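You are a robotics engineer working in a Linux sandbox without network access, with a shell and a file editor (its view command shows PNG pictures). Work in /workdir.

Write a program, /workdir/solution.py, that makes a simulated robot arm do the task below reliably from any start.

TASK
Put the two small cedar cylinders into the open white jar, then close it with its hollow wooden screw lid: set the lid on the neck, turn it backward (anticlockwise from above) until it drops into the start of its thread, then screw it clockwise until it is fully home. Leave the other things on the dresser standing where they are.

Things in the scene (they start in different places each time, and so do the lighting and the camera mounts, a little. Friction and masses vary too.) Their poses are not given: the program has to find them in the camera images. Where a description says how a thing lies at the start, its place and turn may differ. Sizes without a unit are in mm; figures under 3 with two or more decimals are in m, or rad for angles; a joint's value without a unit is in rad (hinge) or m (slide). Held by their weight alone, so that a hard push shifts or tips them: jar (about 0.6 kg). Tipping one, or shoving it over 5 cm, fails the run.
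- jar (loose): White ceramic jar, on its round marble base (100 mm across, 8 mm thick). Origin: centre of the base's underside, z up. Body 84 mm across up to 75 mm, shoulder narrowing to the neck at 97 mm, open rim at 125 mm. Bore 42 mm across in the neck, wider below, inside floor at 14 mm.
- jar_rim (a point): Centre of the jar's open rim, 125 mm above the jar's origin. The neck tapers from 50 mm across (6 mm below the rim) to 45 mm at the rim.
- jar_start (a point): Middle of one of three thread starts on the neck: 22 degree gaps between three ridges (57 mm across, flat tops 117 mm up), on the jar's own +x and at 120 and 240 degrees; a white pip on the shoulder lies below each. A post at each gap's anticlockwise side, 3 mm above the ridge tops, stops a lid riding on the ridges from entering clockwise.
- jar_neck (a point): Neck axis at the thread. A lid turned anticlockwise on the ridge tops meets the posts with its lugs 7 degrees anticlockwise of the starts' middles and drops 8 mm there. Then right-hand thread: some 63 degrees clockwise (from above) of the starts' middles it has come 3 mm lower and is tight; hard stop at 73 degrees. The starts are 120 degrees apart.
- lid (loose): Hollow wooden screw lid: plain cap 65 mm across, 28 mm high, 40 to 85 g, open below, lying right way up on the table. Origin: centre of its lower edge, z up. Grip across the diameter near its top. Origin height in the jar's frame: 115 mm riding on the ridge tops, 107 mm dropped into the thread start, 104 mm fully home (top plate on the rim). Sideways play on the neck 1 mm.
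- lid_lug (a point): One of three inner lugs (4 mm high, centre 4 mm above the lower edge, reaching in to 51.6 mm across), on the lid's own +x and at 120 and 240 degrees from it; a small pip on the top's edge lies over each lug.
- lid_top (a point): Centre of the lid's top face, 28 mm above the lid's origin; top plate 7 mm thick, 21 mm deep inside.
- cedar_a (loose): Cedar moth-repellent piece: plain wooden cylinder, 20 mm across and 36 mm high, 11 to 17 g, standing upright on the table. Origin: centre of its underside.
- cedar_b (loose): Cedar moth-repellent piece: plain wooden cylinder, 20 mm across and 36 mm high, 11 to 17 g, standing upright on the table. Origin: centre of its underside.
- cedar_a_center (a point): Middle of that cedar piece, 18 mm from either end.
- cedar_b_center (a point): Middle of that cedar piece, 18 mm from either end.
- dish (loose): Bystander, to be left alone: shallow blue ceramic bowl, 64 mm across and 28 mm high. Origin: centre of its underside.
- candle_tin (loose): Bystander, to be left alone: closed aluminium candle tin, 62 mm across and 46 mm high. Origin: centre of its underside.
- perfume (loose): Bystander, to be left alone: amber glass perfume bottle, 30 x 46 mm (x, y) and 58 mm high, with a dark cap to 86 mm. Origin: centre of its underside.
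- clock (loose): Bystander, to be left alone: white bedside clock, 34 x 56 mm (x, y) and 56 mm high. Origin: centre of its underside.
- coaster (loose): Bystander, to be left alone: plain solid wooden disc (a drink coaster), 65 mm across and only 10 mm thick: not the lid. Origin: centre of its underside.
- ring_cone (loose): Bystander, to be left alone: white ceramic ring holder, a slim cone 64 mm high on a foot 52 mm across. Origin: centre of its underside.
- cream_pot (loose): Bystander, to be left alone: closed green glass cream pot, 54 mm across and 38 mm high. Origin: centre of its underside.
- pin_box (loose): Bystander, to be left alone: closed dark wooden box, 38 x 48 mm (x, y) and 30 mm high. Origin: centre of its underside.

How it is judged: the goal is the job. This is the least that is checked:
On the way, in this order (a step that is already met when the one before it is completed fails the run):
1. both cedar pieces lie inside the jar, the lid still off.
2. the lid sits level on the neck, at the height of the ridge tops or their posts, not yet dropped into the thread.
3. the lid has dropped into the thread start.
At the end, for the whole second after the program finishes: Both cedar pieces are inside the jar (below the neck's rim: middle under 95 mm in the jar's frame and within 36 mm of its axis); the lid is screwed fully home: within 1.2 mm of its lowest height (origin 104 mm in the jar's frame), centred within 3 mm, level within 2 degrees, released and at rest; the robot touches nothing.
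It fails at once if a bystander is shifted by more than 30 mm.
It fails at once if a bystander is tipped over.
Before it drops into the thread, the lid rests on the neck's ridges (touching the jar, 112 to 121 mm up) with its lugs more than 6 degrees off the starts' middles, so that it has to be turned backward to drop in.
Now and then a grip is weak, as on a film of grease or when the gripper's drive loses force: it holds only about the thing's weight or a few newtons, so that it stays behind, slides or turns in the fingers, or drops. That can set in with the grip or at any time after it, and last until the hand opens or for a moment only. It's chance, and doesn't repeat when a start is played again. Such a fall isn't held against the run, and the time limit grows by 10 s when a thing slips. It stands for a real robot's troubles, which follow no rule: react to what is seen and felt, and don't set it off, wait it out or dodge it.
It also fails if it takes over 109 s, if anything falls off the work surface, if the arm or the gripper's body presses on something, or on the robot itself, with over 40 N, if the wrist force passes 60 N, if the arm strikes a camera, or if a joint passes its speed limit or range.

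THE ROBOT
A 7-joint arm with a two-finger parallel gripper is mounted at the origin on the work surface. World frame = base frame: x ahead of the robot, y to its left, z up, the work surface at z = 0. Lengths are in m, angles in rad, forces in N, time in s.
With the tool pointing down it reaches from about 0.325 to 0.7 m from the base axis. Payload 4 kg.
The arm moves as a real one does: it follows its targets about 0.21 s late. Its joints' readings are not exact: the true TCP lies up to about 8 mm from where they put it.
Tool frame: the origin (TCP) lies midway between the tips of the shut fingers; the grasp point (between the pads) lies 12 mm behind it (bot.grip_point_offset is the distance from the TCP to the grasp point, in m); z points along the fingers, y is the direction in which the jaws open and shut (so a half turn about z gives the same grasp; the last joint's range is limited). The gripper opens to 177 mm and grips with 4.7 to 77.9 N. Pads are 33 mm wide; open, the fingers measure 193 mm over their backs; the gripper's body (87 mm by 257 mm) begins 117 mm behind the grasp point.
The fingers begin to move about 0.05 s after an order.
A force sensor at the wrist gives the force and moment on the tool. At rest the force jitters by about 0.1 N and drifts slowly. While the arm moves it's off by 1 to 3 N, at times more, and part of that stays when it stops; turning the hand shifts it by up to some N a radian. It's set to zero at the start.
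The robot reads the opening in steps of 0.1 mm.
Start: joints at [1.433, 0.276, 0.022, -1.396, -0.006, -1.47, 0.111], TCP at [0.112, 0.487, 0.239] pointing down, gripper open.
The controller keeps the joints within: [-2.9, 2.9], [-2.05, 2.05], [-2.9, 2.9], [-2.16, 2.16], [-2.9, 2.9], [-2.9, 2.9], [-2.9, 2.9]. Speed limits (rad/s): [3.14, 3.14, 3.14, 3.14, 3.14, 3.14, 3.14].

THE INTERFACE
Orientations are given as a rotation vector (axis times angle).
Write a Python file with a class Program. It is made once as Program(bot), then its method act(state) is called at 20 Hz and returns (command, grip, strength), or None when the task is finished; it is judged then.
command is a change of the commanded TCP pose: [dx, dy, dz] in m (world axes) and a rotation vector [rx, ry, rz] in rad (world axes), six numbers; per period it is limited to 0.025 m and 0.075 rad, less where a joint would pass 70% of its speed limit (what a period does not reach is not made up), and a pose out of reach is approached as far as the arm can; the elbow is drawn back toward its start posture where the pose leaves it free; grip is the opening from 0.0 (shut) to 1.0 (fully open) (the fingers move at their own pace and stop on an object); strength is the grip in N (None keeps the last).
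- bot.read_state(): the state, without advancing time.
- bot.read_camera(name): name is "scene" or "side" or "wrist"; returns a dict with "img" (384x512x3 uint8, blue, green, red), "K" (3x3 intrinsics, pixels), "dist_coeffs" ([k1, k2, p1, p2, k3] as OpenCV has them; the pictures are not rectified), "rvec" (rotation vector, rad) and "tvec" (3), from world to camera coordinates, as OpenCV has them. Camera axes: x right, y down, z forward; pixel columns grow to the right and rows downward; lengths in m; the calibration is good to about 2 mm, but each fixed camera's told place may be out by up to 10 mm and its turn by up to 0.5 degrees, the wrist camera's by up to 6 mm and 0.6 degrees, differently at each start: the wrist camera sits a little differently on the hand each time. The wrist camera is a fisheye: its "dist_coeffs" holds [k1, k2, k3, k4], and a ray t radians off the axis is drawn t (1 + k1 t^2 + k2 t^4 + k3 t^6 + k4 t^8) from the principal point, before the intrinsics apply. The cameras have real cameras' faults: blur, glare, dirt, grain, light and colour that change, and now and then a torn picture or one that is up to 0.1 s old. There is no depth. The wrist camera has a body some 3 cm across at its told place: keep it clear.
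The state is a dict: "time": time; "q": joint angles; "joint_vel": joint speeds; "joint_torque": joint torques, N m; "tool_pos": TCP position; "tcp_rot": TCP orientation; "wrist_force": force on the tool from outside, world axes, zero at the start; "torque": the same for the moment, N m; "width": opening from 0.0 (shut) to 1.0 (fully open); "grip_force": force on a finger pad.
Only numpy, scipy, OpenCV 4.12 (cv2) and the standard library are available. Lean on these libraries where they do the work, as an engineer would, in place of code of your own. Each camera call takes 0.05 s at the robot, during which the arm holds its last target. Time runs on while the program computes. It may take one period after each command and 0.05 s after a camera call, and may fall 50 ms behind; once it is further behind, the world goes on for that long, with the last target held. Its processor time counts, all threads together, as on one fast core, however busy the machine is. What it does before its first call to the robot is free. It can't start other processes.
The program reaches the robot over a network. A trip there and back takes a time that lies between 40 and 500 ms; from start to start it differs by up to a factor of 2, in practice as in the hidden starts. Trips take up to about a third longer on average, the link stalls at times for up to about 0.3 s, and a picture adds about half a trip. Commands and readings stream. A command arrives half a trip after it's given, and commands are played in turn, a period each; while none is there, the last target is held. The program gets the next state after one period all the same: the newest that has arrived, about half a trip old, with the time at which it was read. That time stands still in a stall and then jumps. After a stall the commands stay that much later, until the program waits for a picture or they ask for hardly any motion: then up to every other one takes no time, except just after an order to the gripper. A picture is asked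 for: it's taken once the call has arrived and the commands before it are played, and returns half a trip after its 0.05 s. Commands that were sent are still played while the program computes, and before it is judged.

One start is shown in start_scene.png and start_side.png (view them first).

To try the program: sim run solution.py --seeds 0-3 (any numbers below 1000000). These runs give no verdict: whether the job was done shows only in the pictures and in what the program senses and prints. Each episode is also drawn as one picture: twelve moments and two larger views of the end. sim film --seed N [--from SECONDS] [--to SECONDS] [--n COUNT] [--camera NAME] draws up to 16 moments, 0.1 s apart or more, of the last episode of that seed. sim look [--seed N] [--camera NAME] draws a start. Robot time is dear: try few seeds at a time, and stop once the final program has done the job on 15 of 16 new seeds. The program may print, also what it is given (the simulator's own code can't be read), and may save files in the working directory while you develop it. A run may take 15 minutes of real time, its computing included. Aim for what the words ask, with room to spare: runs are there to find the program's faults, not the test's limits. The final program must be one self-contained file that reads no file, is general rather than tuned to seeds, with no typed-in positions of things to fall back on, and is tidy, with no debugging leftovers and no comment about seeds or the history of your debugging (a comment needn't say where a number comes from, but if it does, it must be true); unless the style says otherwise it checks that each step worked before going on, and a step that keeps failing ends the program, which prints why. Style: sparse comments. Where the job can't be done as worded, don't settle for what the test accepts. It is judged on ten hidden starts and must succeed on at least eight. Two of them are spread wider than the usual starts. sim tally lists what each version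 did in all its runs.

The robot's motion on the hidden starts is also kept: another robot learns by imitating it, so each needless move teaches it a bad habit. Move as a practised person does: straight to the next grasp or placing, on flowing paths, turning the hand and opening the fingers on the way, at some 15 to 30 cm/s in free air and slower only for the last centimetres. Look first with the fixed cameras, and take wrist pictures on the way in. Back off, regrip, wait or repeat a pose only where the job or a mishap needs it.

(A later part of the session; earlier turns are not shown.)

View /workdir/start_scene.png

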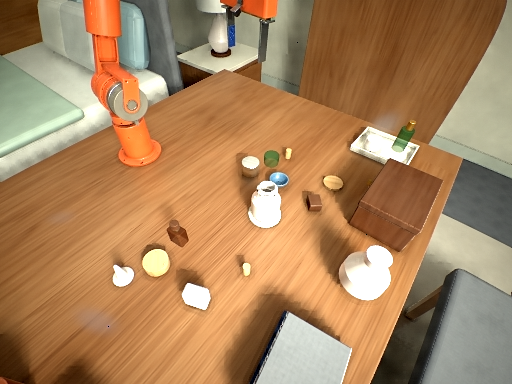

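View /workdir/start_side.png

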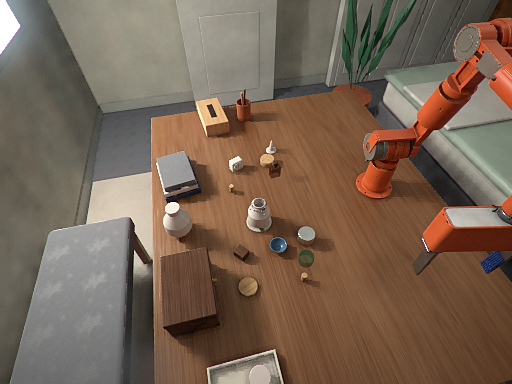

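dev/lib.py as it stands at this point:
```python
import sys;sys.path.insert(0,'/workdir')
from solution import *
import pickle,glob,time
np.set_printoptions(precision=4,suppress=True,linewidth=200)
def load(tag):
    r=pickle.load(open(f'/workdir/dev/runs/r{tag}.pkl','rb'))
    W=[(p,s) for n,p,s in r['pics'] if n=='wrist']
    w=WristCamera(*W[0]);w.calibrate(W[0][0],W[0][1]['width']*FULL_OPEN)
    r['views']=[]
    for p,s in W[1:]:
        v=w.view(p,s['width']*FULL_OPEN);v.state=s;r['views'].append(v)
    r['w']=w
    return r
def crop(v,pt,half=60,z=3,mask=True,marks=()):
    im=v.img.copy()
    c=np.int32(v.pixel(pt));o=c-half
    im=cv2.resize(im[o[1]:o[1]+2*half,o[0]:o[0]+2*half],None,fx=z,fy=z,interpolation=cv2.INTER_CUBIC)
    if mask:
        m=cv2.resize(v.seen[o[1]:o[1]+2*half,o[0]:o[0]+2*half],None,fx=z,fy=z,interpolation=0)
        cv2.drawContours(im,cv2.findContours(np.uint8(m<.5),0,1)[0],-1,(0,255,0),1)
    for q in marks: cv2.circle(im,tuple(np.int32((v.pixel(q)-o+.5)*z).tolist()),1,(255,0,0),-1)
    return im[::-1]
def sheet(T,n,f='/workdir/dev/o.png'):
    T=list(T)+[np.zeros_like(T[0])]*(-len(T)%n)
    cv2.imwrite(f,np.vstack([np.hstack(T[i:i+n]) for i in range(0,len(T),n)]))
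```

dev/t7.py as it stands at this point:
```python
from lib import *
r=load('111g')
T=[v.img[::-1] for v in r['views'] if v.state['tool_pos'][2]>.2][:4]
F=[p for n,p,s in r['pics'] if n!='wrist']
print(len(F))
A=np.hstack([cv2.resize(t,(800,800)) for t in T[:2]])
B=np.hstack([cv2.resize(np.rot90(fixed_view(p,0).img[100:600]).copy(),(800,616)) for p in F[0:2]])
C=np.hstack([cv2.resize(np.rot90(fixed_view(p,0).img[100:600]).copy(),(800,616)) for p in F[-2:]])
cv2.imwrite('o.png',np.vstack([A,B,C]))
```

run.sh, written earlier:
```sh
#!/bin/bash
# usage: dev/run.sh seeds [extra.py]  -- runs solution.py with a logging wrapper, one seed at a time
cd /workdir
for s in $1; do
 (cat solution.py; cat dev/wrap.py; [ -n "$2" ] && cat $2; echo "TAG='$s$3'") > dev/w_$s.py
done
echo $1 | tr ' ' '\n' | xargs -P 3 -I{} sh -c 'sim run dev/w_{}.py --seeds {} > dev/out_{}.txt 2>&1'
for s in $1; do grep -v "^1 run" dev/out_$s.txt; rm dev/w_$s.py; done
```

```bash
cd /workdir/dev && cat out_115x.txt out_111g.txt out_117i.txt | grep -v "fit_jar\|lid_angle" | sed "s/array//g; s/  */ /g"
```

```text
seed 115: ran (30.63 s, 0.31 s of it while the program computed)
 peaks (forces smoothed over 0.04 s; joint_speed as a share of its limit): {'wrist_N': 17.21, 'joint_speed': 0.3}
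 printed:
 3.4 fit_cedar (([446.6, 270.4, 0. ]), ([-9.4, 11.4]), None)
 4.8 grasp (True, 19.5, 15.0)
 10.3 fit_cedar (([645.3, 87.1, 0. ]), ([-5.7, 14.1]), None)
 11.6 grasp (True, 19.5, 15.0)
 16.8 fit_lid (([ 554.8, -220.3, 1.1]), 0.89, ([-11.9, -8.6, 105.1]))
 16.8 fit_lid (([ 554.8, -220.3, 1.1]), 0.89, ([-11.9, -8.7, 105.1]))
 18.2 grasp (True, 64.3, 20.0)
 18.2 pick_lid ('start', ([2. , 1.62]))
 20.8 fit_lid (([451. , -21.5, 147.2]), 0.79, ([-1.4, -0.4, 15.7]))
 22.8 lower (True, 128.8)
 23.1 lower (True, 128.5)
 25.4 lower (False, 121.5)
 25.5 lower (True, 120.9)
 25.5 enter (True, 39, 120.9)
 27.8 tighten 117.6
 28.1 fit_lid (([450.4, -18.3, 101.2]), 0.77, ([-1.4, -0.3, 16.5]))
 The lid is home, 10.9 mm below where this grip began to turn it.
 28.1 screw_home True
seed 115 drawn, picture: /workdir/pics/film_54_115.png
1 run
seed 111: ran (34.82 s, 0.36 s of it while the program computed)
 peaks (forces smoothed over 0.04 s; joint_speed as a share of its limit): {'wrist_N': 17.55, 'joint_speed': 0.29}
 printed:
 3.8 fit_cedar (([446.7, 205.2, 0. ]), ([-0.3, 0.3]), None)
 5.4 grasp (True, 19.5, 15.0)
 11.9 fit_cedar None
 12.4 fit_cedar (([524.8, 233.4, 0. ]), ([-6.2, 1.4]), None)
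 13.9 grasp (True, 19.5, 15.0)
 20.1 fit_lid (([ 447.7, -235.2, 4. ]), 1.0, ([ -7.1, -0.4, 100.2]))
 20.1 fit_lid (([ 447.8, -233.8, 0.1]), 0.99, ([ -8.4, -1. , 104.1]))
 21.6 grasp (True, 64.3, 20.0)
 21.6 pick_lid ('start', ([54., 6.]))
 24.1 fit_lid (([ 495.8, -120.3, 149.5]), 0.82, ([-0.9, -0.5, 14.3]))
 26.7 lower (True, 127.8)
 29.2 lower (False, 120.2)
 29.3 lower (True, 119.9)
 29.3 enter (True, 39, 119.9)
 31.7 tighten 116.6
 32.0 fit_lid (([ 497.4, -117.8, 101.7]), 0.8, ([-1.1, -1.1, 14.8]))
 The lid is home, 11.4 mm below where this grip began to turn it.
 32.0 screw_home True
seed 111 drawn, picture: /workdir/pics/film_55_111.png
1 run
seed 117: ran (34.03 s, 0.64 s of it while the program computed)
 peaks (forces smoothed over 0.04 s; joint_speed as a share of its limit): {'wrist_N': 12.91, 'joint_speed': 0.28}
 printed:
 4.8 fit_cedar (([543.3, -93.7, 0. ]), ([6.2, 4.3]), None)
 6.2 grasp (True, 19.5, 15.0)
 9.6 search_cedar [([ 0.61500001, -0.191 , 0. ])]
 11.6 fit_cedar (([ 621.3, -194.4, 0. ]), ([ 6.3, -3.4]), None)
 13.1 grasp (True, 19.5, 15.0)
 19.0 fit_lid (([488.3, 335.1, 1.1]), 0.87, ([ -0.9, 2.3, 107.1]))
 19.0 fit_lid (([488. , 335.1, -0.2]), 0.87, ([ -1.2, 2.1, 108.4]))
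 20.5 grasp (True, 64.2, 20.0)
 20.5 pick_lid ('start', ([68. , 4.28]))
 23.3 fit_lid (([672.6, -3.9, 147.9]), 0.71, ([-0.6, -0.3, 15.2]))
 25.9 lower (True, 127.3)
 28.5 lower (False, 120.0)
 28.6 lower (True, 119.4)
 28.6 enter (True, 39, 119.4)
 30.9 tighten 116.2
 31.2 fit_lid (([675.6, -5.1, 100.4]), 0.74, ([-0.4, -0.6, 15.7]))
 The lid is home, 11.3 mm below where this grip began to turn it.
 31.2 screw_home True
seed 117 drawn, picture: /workdir/pics/film_53_117.png
1 run
```

```bash
cd /workdir && (dev/run.sh "115x" dev/wrong.py > dev/a.txt & dev/run.sh "111g 118a" dev/inject.py > dev/b.txt; wait); cat dev/a.txt dev/b.txt | grep -v "fit_jar\|lid_angle"
```

```text
seed 115: ran (35.64 s, 0.23 s of it while the program computed)
 peaks : {'wrist_N': 17.19, 'joint_speed': 0.34}
 printed:
 3.4 fit_cedar (([446.6, 270.4, 0. ]), ([-9.4, 11.4]), None)
 4.7 grasp (True, 19.5, 15.0)
 10.2 fit_cedar (([645.3, 87.1, 0. ]), ([-5.7, 14.1]), None)
 11.5 grasp (True, 19.5, 15.0)
 16.8 fit_lid (([ 554.8, -220.3, 1.1]), 0.89, ([-11.9, -8.7, 105.1]))
 16.8 fit_lid (([ 555. , -220.9, 1.9]), 0.89, ([-11.4, -8.3, 104.3]))
 18.2 grasp (True, 64.3, 20.0)
 18.2 pick_lid ('start', ([2. , 1.8]))
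 20.3 fit_lid (([451.6, -21.5, 149.8]), 0.8, ([-1.6, -0.3, 13.6]))
 23.9 lower (False, 123.1)
 27.2 lower (True, 127.1)
 30.1 lower (False, 120.1)
 30.6 lower (True, 118.5)
 30.6 enter (True, 70, 118.5)
 32.8 tighten 113.8
 33.0 fit_lid (([451.4, -18.4, 101.9]), 0.86, ([-2.2, -0.1, 12. ]))
 The lid is home, 13.3 mm below where this grip began to turn it.
 33.0 screw_home True
seed 115 drawn, picture: /workdir/pics/film_56_115.png
seed 111: ran (38.47 s, 1.38 s of it while the program computed)
 peaks : {'wrist_N': 16.06, 'joint_speed': 0.29}
 printed:
 3.7 fit_cedar (([446.7, 205.2, 0. ]), ([-0.3, 0.3]), None)
 5.3 grasp (True, 19.5, 15.0)
 INJECT 7.25 [ 0.499 -0.128 0.17 ]
 A cedar piece slipped from the fingers.
 10.8 fit_cedar (([524.4, 233.7, 0. ]), ([-6.6, 1.8]), None)
 12.3 grasp (True, 19.5, 15.0)
 18.3 fit_cedar None
 18.3 fit_cedar (([ 361.4, -518.1, 0. ]), ([-10.6, -18.1]), 0.8344855486097889)
 18.3 fit_cedar None
 18.3 fit_cedar None
 18.3 fit_cedar None
 18.3 fit_cedar None
 18.3 fit_cedar None
 18.3 fit_cedar None
 18.3 fit_cedar None
 18.3 fit_cedar (([ 455.7, -146.1, 0. ]), ([17.7, -0.1]), None)
 18.3 fit_cedar None
 18.3 fit_cedar None
 18.3 fit_cedar None
 18.3 fit_cedar (([ 424.7, -242.4, 0. ]), ([10.7, 8.6]), 1.1453723216212786)
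 18.3 fit_cedar None
 18.3 fit_cedar None
 18.3 fit_cedar None
 18.3 fit_cedar None
 20.9 fit_cedar None
 20.9 fit_cedar (([ 424.7, -242.2, 0. ]), ([10.7, -9.2]), 1.1453723216212786)
 20.9 fit_cedar None
 20.9 fit_cedar None
 20.9 fit_cedar (([ 436.2, -276.9, 0. ]), ([-7.8, 10.1]), -0.5235987755982989)
 20.9 fit_cedar None
 20.9 fit_cedar (([ 456.1, -145.7, 0. ]), ([18.1, 0.3]), None)
 20.9 fit_cedar None
 20.9 fit_cedar None
 20.9 fit_cedar None
 20.9 fit_cedar None
 20.9 fit_cedar None
 20.9 fit_cedar None
 20.9 fit_cedar None
 20.9 fit_cedar None
 20.9 fit_cedar None
 20.9 fit_cedar None
 20.9 fit_cedar None
 20.9 search_cedar []
 23.5 fit_lid (([ 447.9, -234.8, 2.9]), 0.98, ([ -8.1, -0.3, 101.7]))
 23.5 fit_lid (([ 447.8, -233.9, -0.1]), 0.97, ([ -9. , -0.6, 104.6]))
 25.0 grasp (True, 64.3, 20.0)
 25.0 pick_lid ('start', ([58. , 3.9]))
 27.5 fit_lid (([ 495.7, -119.7, 149.1]), 0.82, ([-1.1, -0.6, 14.7]))
 29.5 lower (True, 129.9)
 30.3 lower (True, 127.9)
 32.8 lower (False, 121.0)
 32.9 lower (True, 120.2)
 32.9 enter (True, 39, 120.2)
 35.3 tighten 117.0
 35.7 fit_lid (([ 496.7, -117.8, 101.5]), 0.8, ([-1.5, -1.2, 15.5]))
 The lid is home, 11.1 mm below where this grip began to turn it.
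 35.7 screw_home True
seed 111 drawn, picture: /workdir/pics/film_57_111.png
seed 118: ran (44.63 s, 1.99 s of it while the program computed)
 peaks : {'wrist_N': 42.64, 'joint_speed': 0.29}
 printed:
 4.5 fit_cedar (([664.6, 233.7, 0. ]), ([-1.4, 13.8]), None)
 6.0 grasp (True, 19.5, 15.0)
 A cedar piece slipped from the fingers.
 7.4 fit_cedar (([663.9, 232.4, 0. ]), ([-0.6, -1.7]), None)
 9.0 grasp (True, 19.5, 15.0)
 INJECT 9.8 [0.665 0.178 0.17 ]
 A cedar piece slipped from the fingers.
 12.9 fit_cedar None
 12.9 fit_cedar (([640.8, 222.3, 0. ]), ([ 1.8, -3.7]), -0.9981101659842573)
 12.9 fit_cedar (([636. , 235.1, 0. ]), ([-3. , 9.1]), -0.9490227807719168)
 12.9 fit_cedar None
 12.9 fit_cedar None
 12.9 fit_cedar None
 12.9 fit_cedar None
 12.9 fit_cedar None
 12.9 fit_cedar None
 12.9 fit_cedar None
 12.9 fit_cedar None
 12.9 fit_cedar None
 12.9 fit_cedar None
 12.9 fit_cedar None
 12.9 fit_cedar None
 12.9 fit_cedar None
 12.9 fit_cedar None
 12.9 fit_cedar None
 12.9 search_cedar [([0.639, 0.226, 0. ])]
 15.1 fit_cedar (([636.9, 233.4, 0. ]), ([-2.1, 7.4]), -0.9490227807719168)
 16.8 grasp (True, 35.8, 15.0)
 22.6 fit_cedar None
 22.6 fit_cedar None
 22.6 fit_cedar None
 22.6 fit_cedar None
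 22.6 fit_cedar (([ 542.6, -117.2, 0. ]), ([-0.4, -7.3]), None)
 22.6 fit_cedar None
 22.6 fit_cedar None
 22.6 fit_cedar (([ 525.7, -198. , 0. ]), ([ 0.7, -16. ]), None)
 22.6 fit_cedar None
 22.6 fit_cedar None
 22.6 fit_cedar (([ 533.6, -155.3, 0. ]), ([-6.4, -6.3]), 0.9981101659842568)
 22.6 fit_cedar None
 22.6 fit_cedar None
 22.6 fit_cedar (([ 661.9, -139.5, 0. ]), ([ 4.9, -17.5]), -0.8508480103472358)
 22.6 fit_cedar None
 22.6 fit_cedar None
 22.6 fit_cedar None
 22.6 fit_cedar None
 25.9 fit_cedar None
 25.9 fit_cedar None
 25.9 fit_cedar None
 25.9 fit_cedar None
 25.9 fit_cedar (([ 505.4, -243.8, 0. ]), ([-1.6, 1.2]), None)
 25.9 fit_cedar None
 25.9 fit_cedar None
 25.9 fit_cedar None
 25.9 fit_cedar None
 25.9 fit_cedar None
 25.9 fit_cedar None
 25.9 fit_cedar None
 25.9 fit_cedar None
 25.9 fit_cedar None
 25.9 fit_cedar None
 25.9 fit_cedar None
 25.9 fit_cedar None
 25.9 fit_cedar None
 25.9 search_cedar []
 28.5 fit_lid (([341. , 321. , 1.8]), 0.71, ([ 0.5, -3.4, 103.6]))
 28.5 fit_lid (([340. , 320.7, -2.3]), 0.69, ([ -0.4, -3.9, 107.6]))
 30.0 grasp (True, 64.2, 20.0)
 30.0 pick_lid ('start', ([18. , 1.63]))
 32.8 fit_lid (([663.1, 101.7, 146.4]), 0.69, ([ 0.5, -0.4, 16.3]))
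 35.2 lower (True, 128.9)
 35.5 lower (True, 128.4)
 38.1 lower (False, 121.4)
 39.1 lower (True, 119.0)
 39.1 enter (True, 39, 119.0)
 41.5 tighten 115.8
 41.8 fit_lid (([666.5, 101.2, 100.9]), 0.74, ([ 0.6, -0.1, 14.9]))
 The lid is home, 12.8 mm below where this grip began to turn it.
 41.8 screw_home True
seed 118 drawn, picture: /workdir/pics/film_58_118.png
```

View /workdir/pics/film_58_118.png

```bash
cd /workdir/dev && cat > t7.py <<'E'
from lib import *
r=load('118a')
T=[v.img[::-1] for v in r['views'] if v.state['tool_pos'][2]>.2][1:]
F=[p for n,p,s in r['pics'] if n!='wrist']
print(len(F))
A=np.hstack([cv2.resize(t,(800,800)) for t in T[:2]])
B=np.hstack([cv2.resize(np.rot90(fixed_view(p,0).img[100:600]).copy(),(800,616)) for p in F[0:2]])
C=np.hstack([cv2.resize(np.rot90(fixed_view(p,0).img[100:600]).copy(),(800,616)) for p in F[-2:]])
cv2.imwrite('o.png',np.vstack([A,B,C]))
for s in r['st']:
    if np.linalg.norm(s['wrist_force'])>15: print(round(s['time'],2),s['tool_pos'],s['cmd'],s['wrist_force'],s['width']*177)
E
python t7.py
```

View /workdir/dev/o.png

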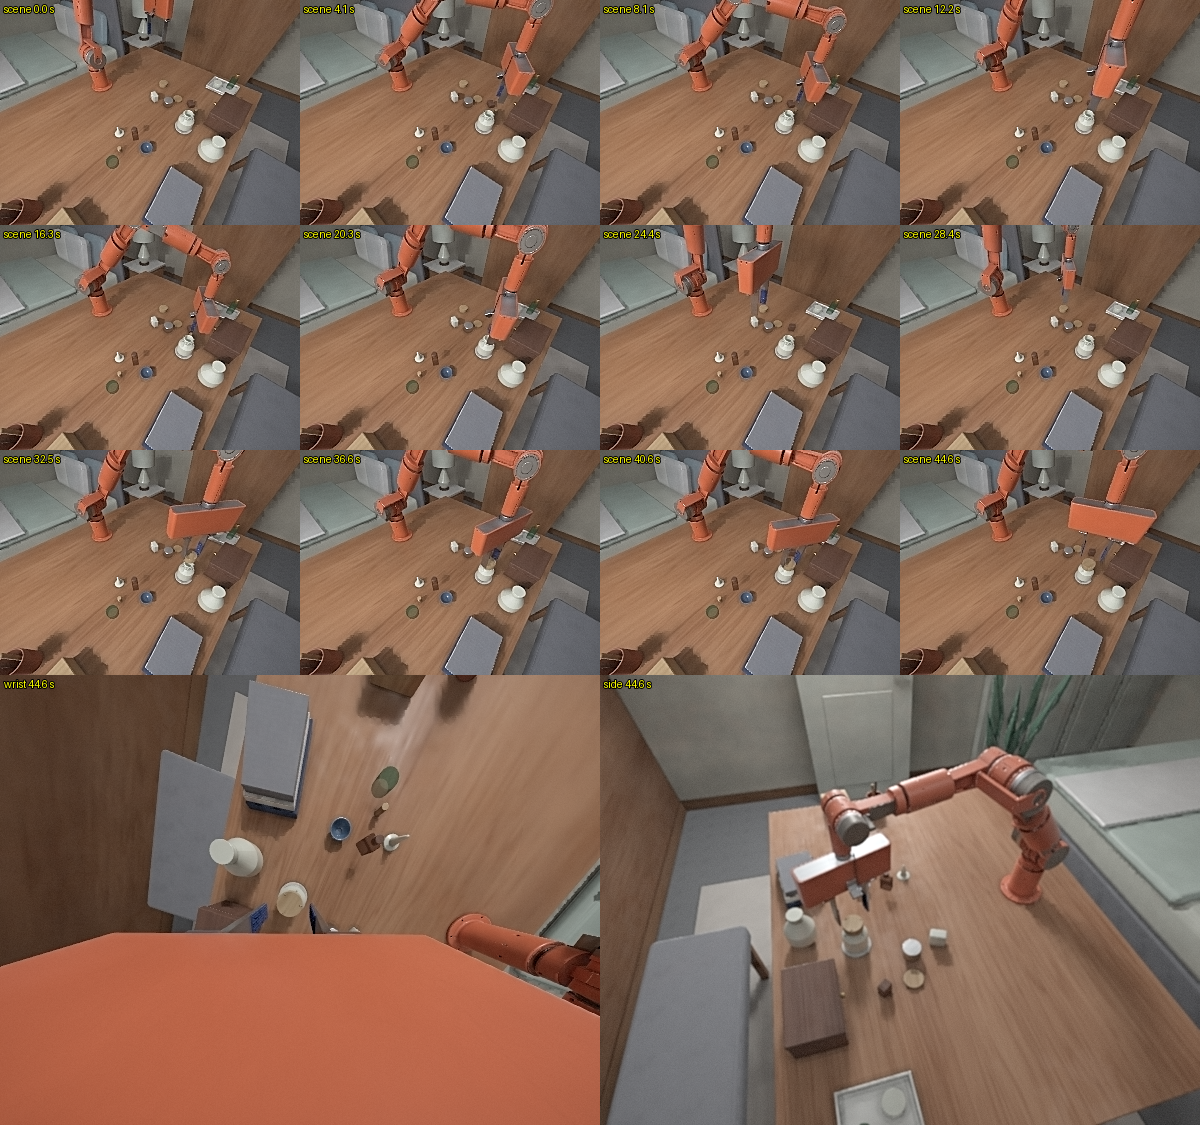

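```text
8
16.23 [0.6425 0.2385 0.0277] [0.6434 0.2381 0.005 ] [-5.152  -0.9153 24.8225] 50.04689966178128
16.28 [0.6439 0.2374 0.0275] [0.6434 0.2381 0.005 ] [-8.3435 -3.1826 45.3027] 50.04689966178128
16.33 [0.6488 0.2333 0.0275] [0.6434 0.2381 0.005 ] [-2.5831 -6.4843 42.4921] 49.93315670800451
16.38 [0.6551 0.2283 0.0249] [0.6434 0.2381 0.005 ] [ 2.8311 -6.1041 13.632 ] 49.93315670800451
```

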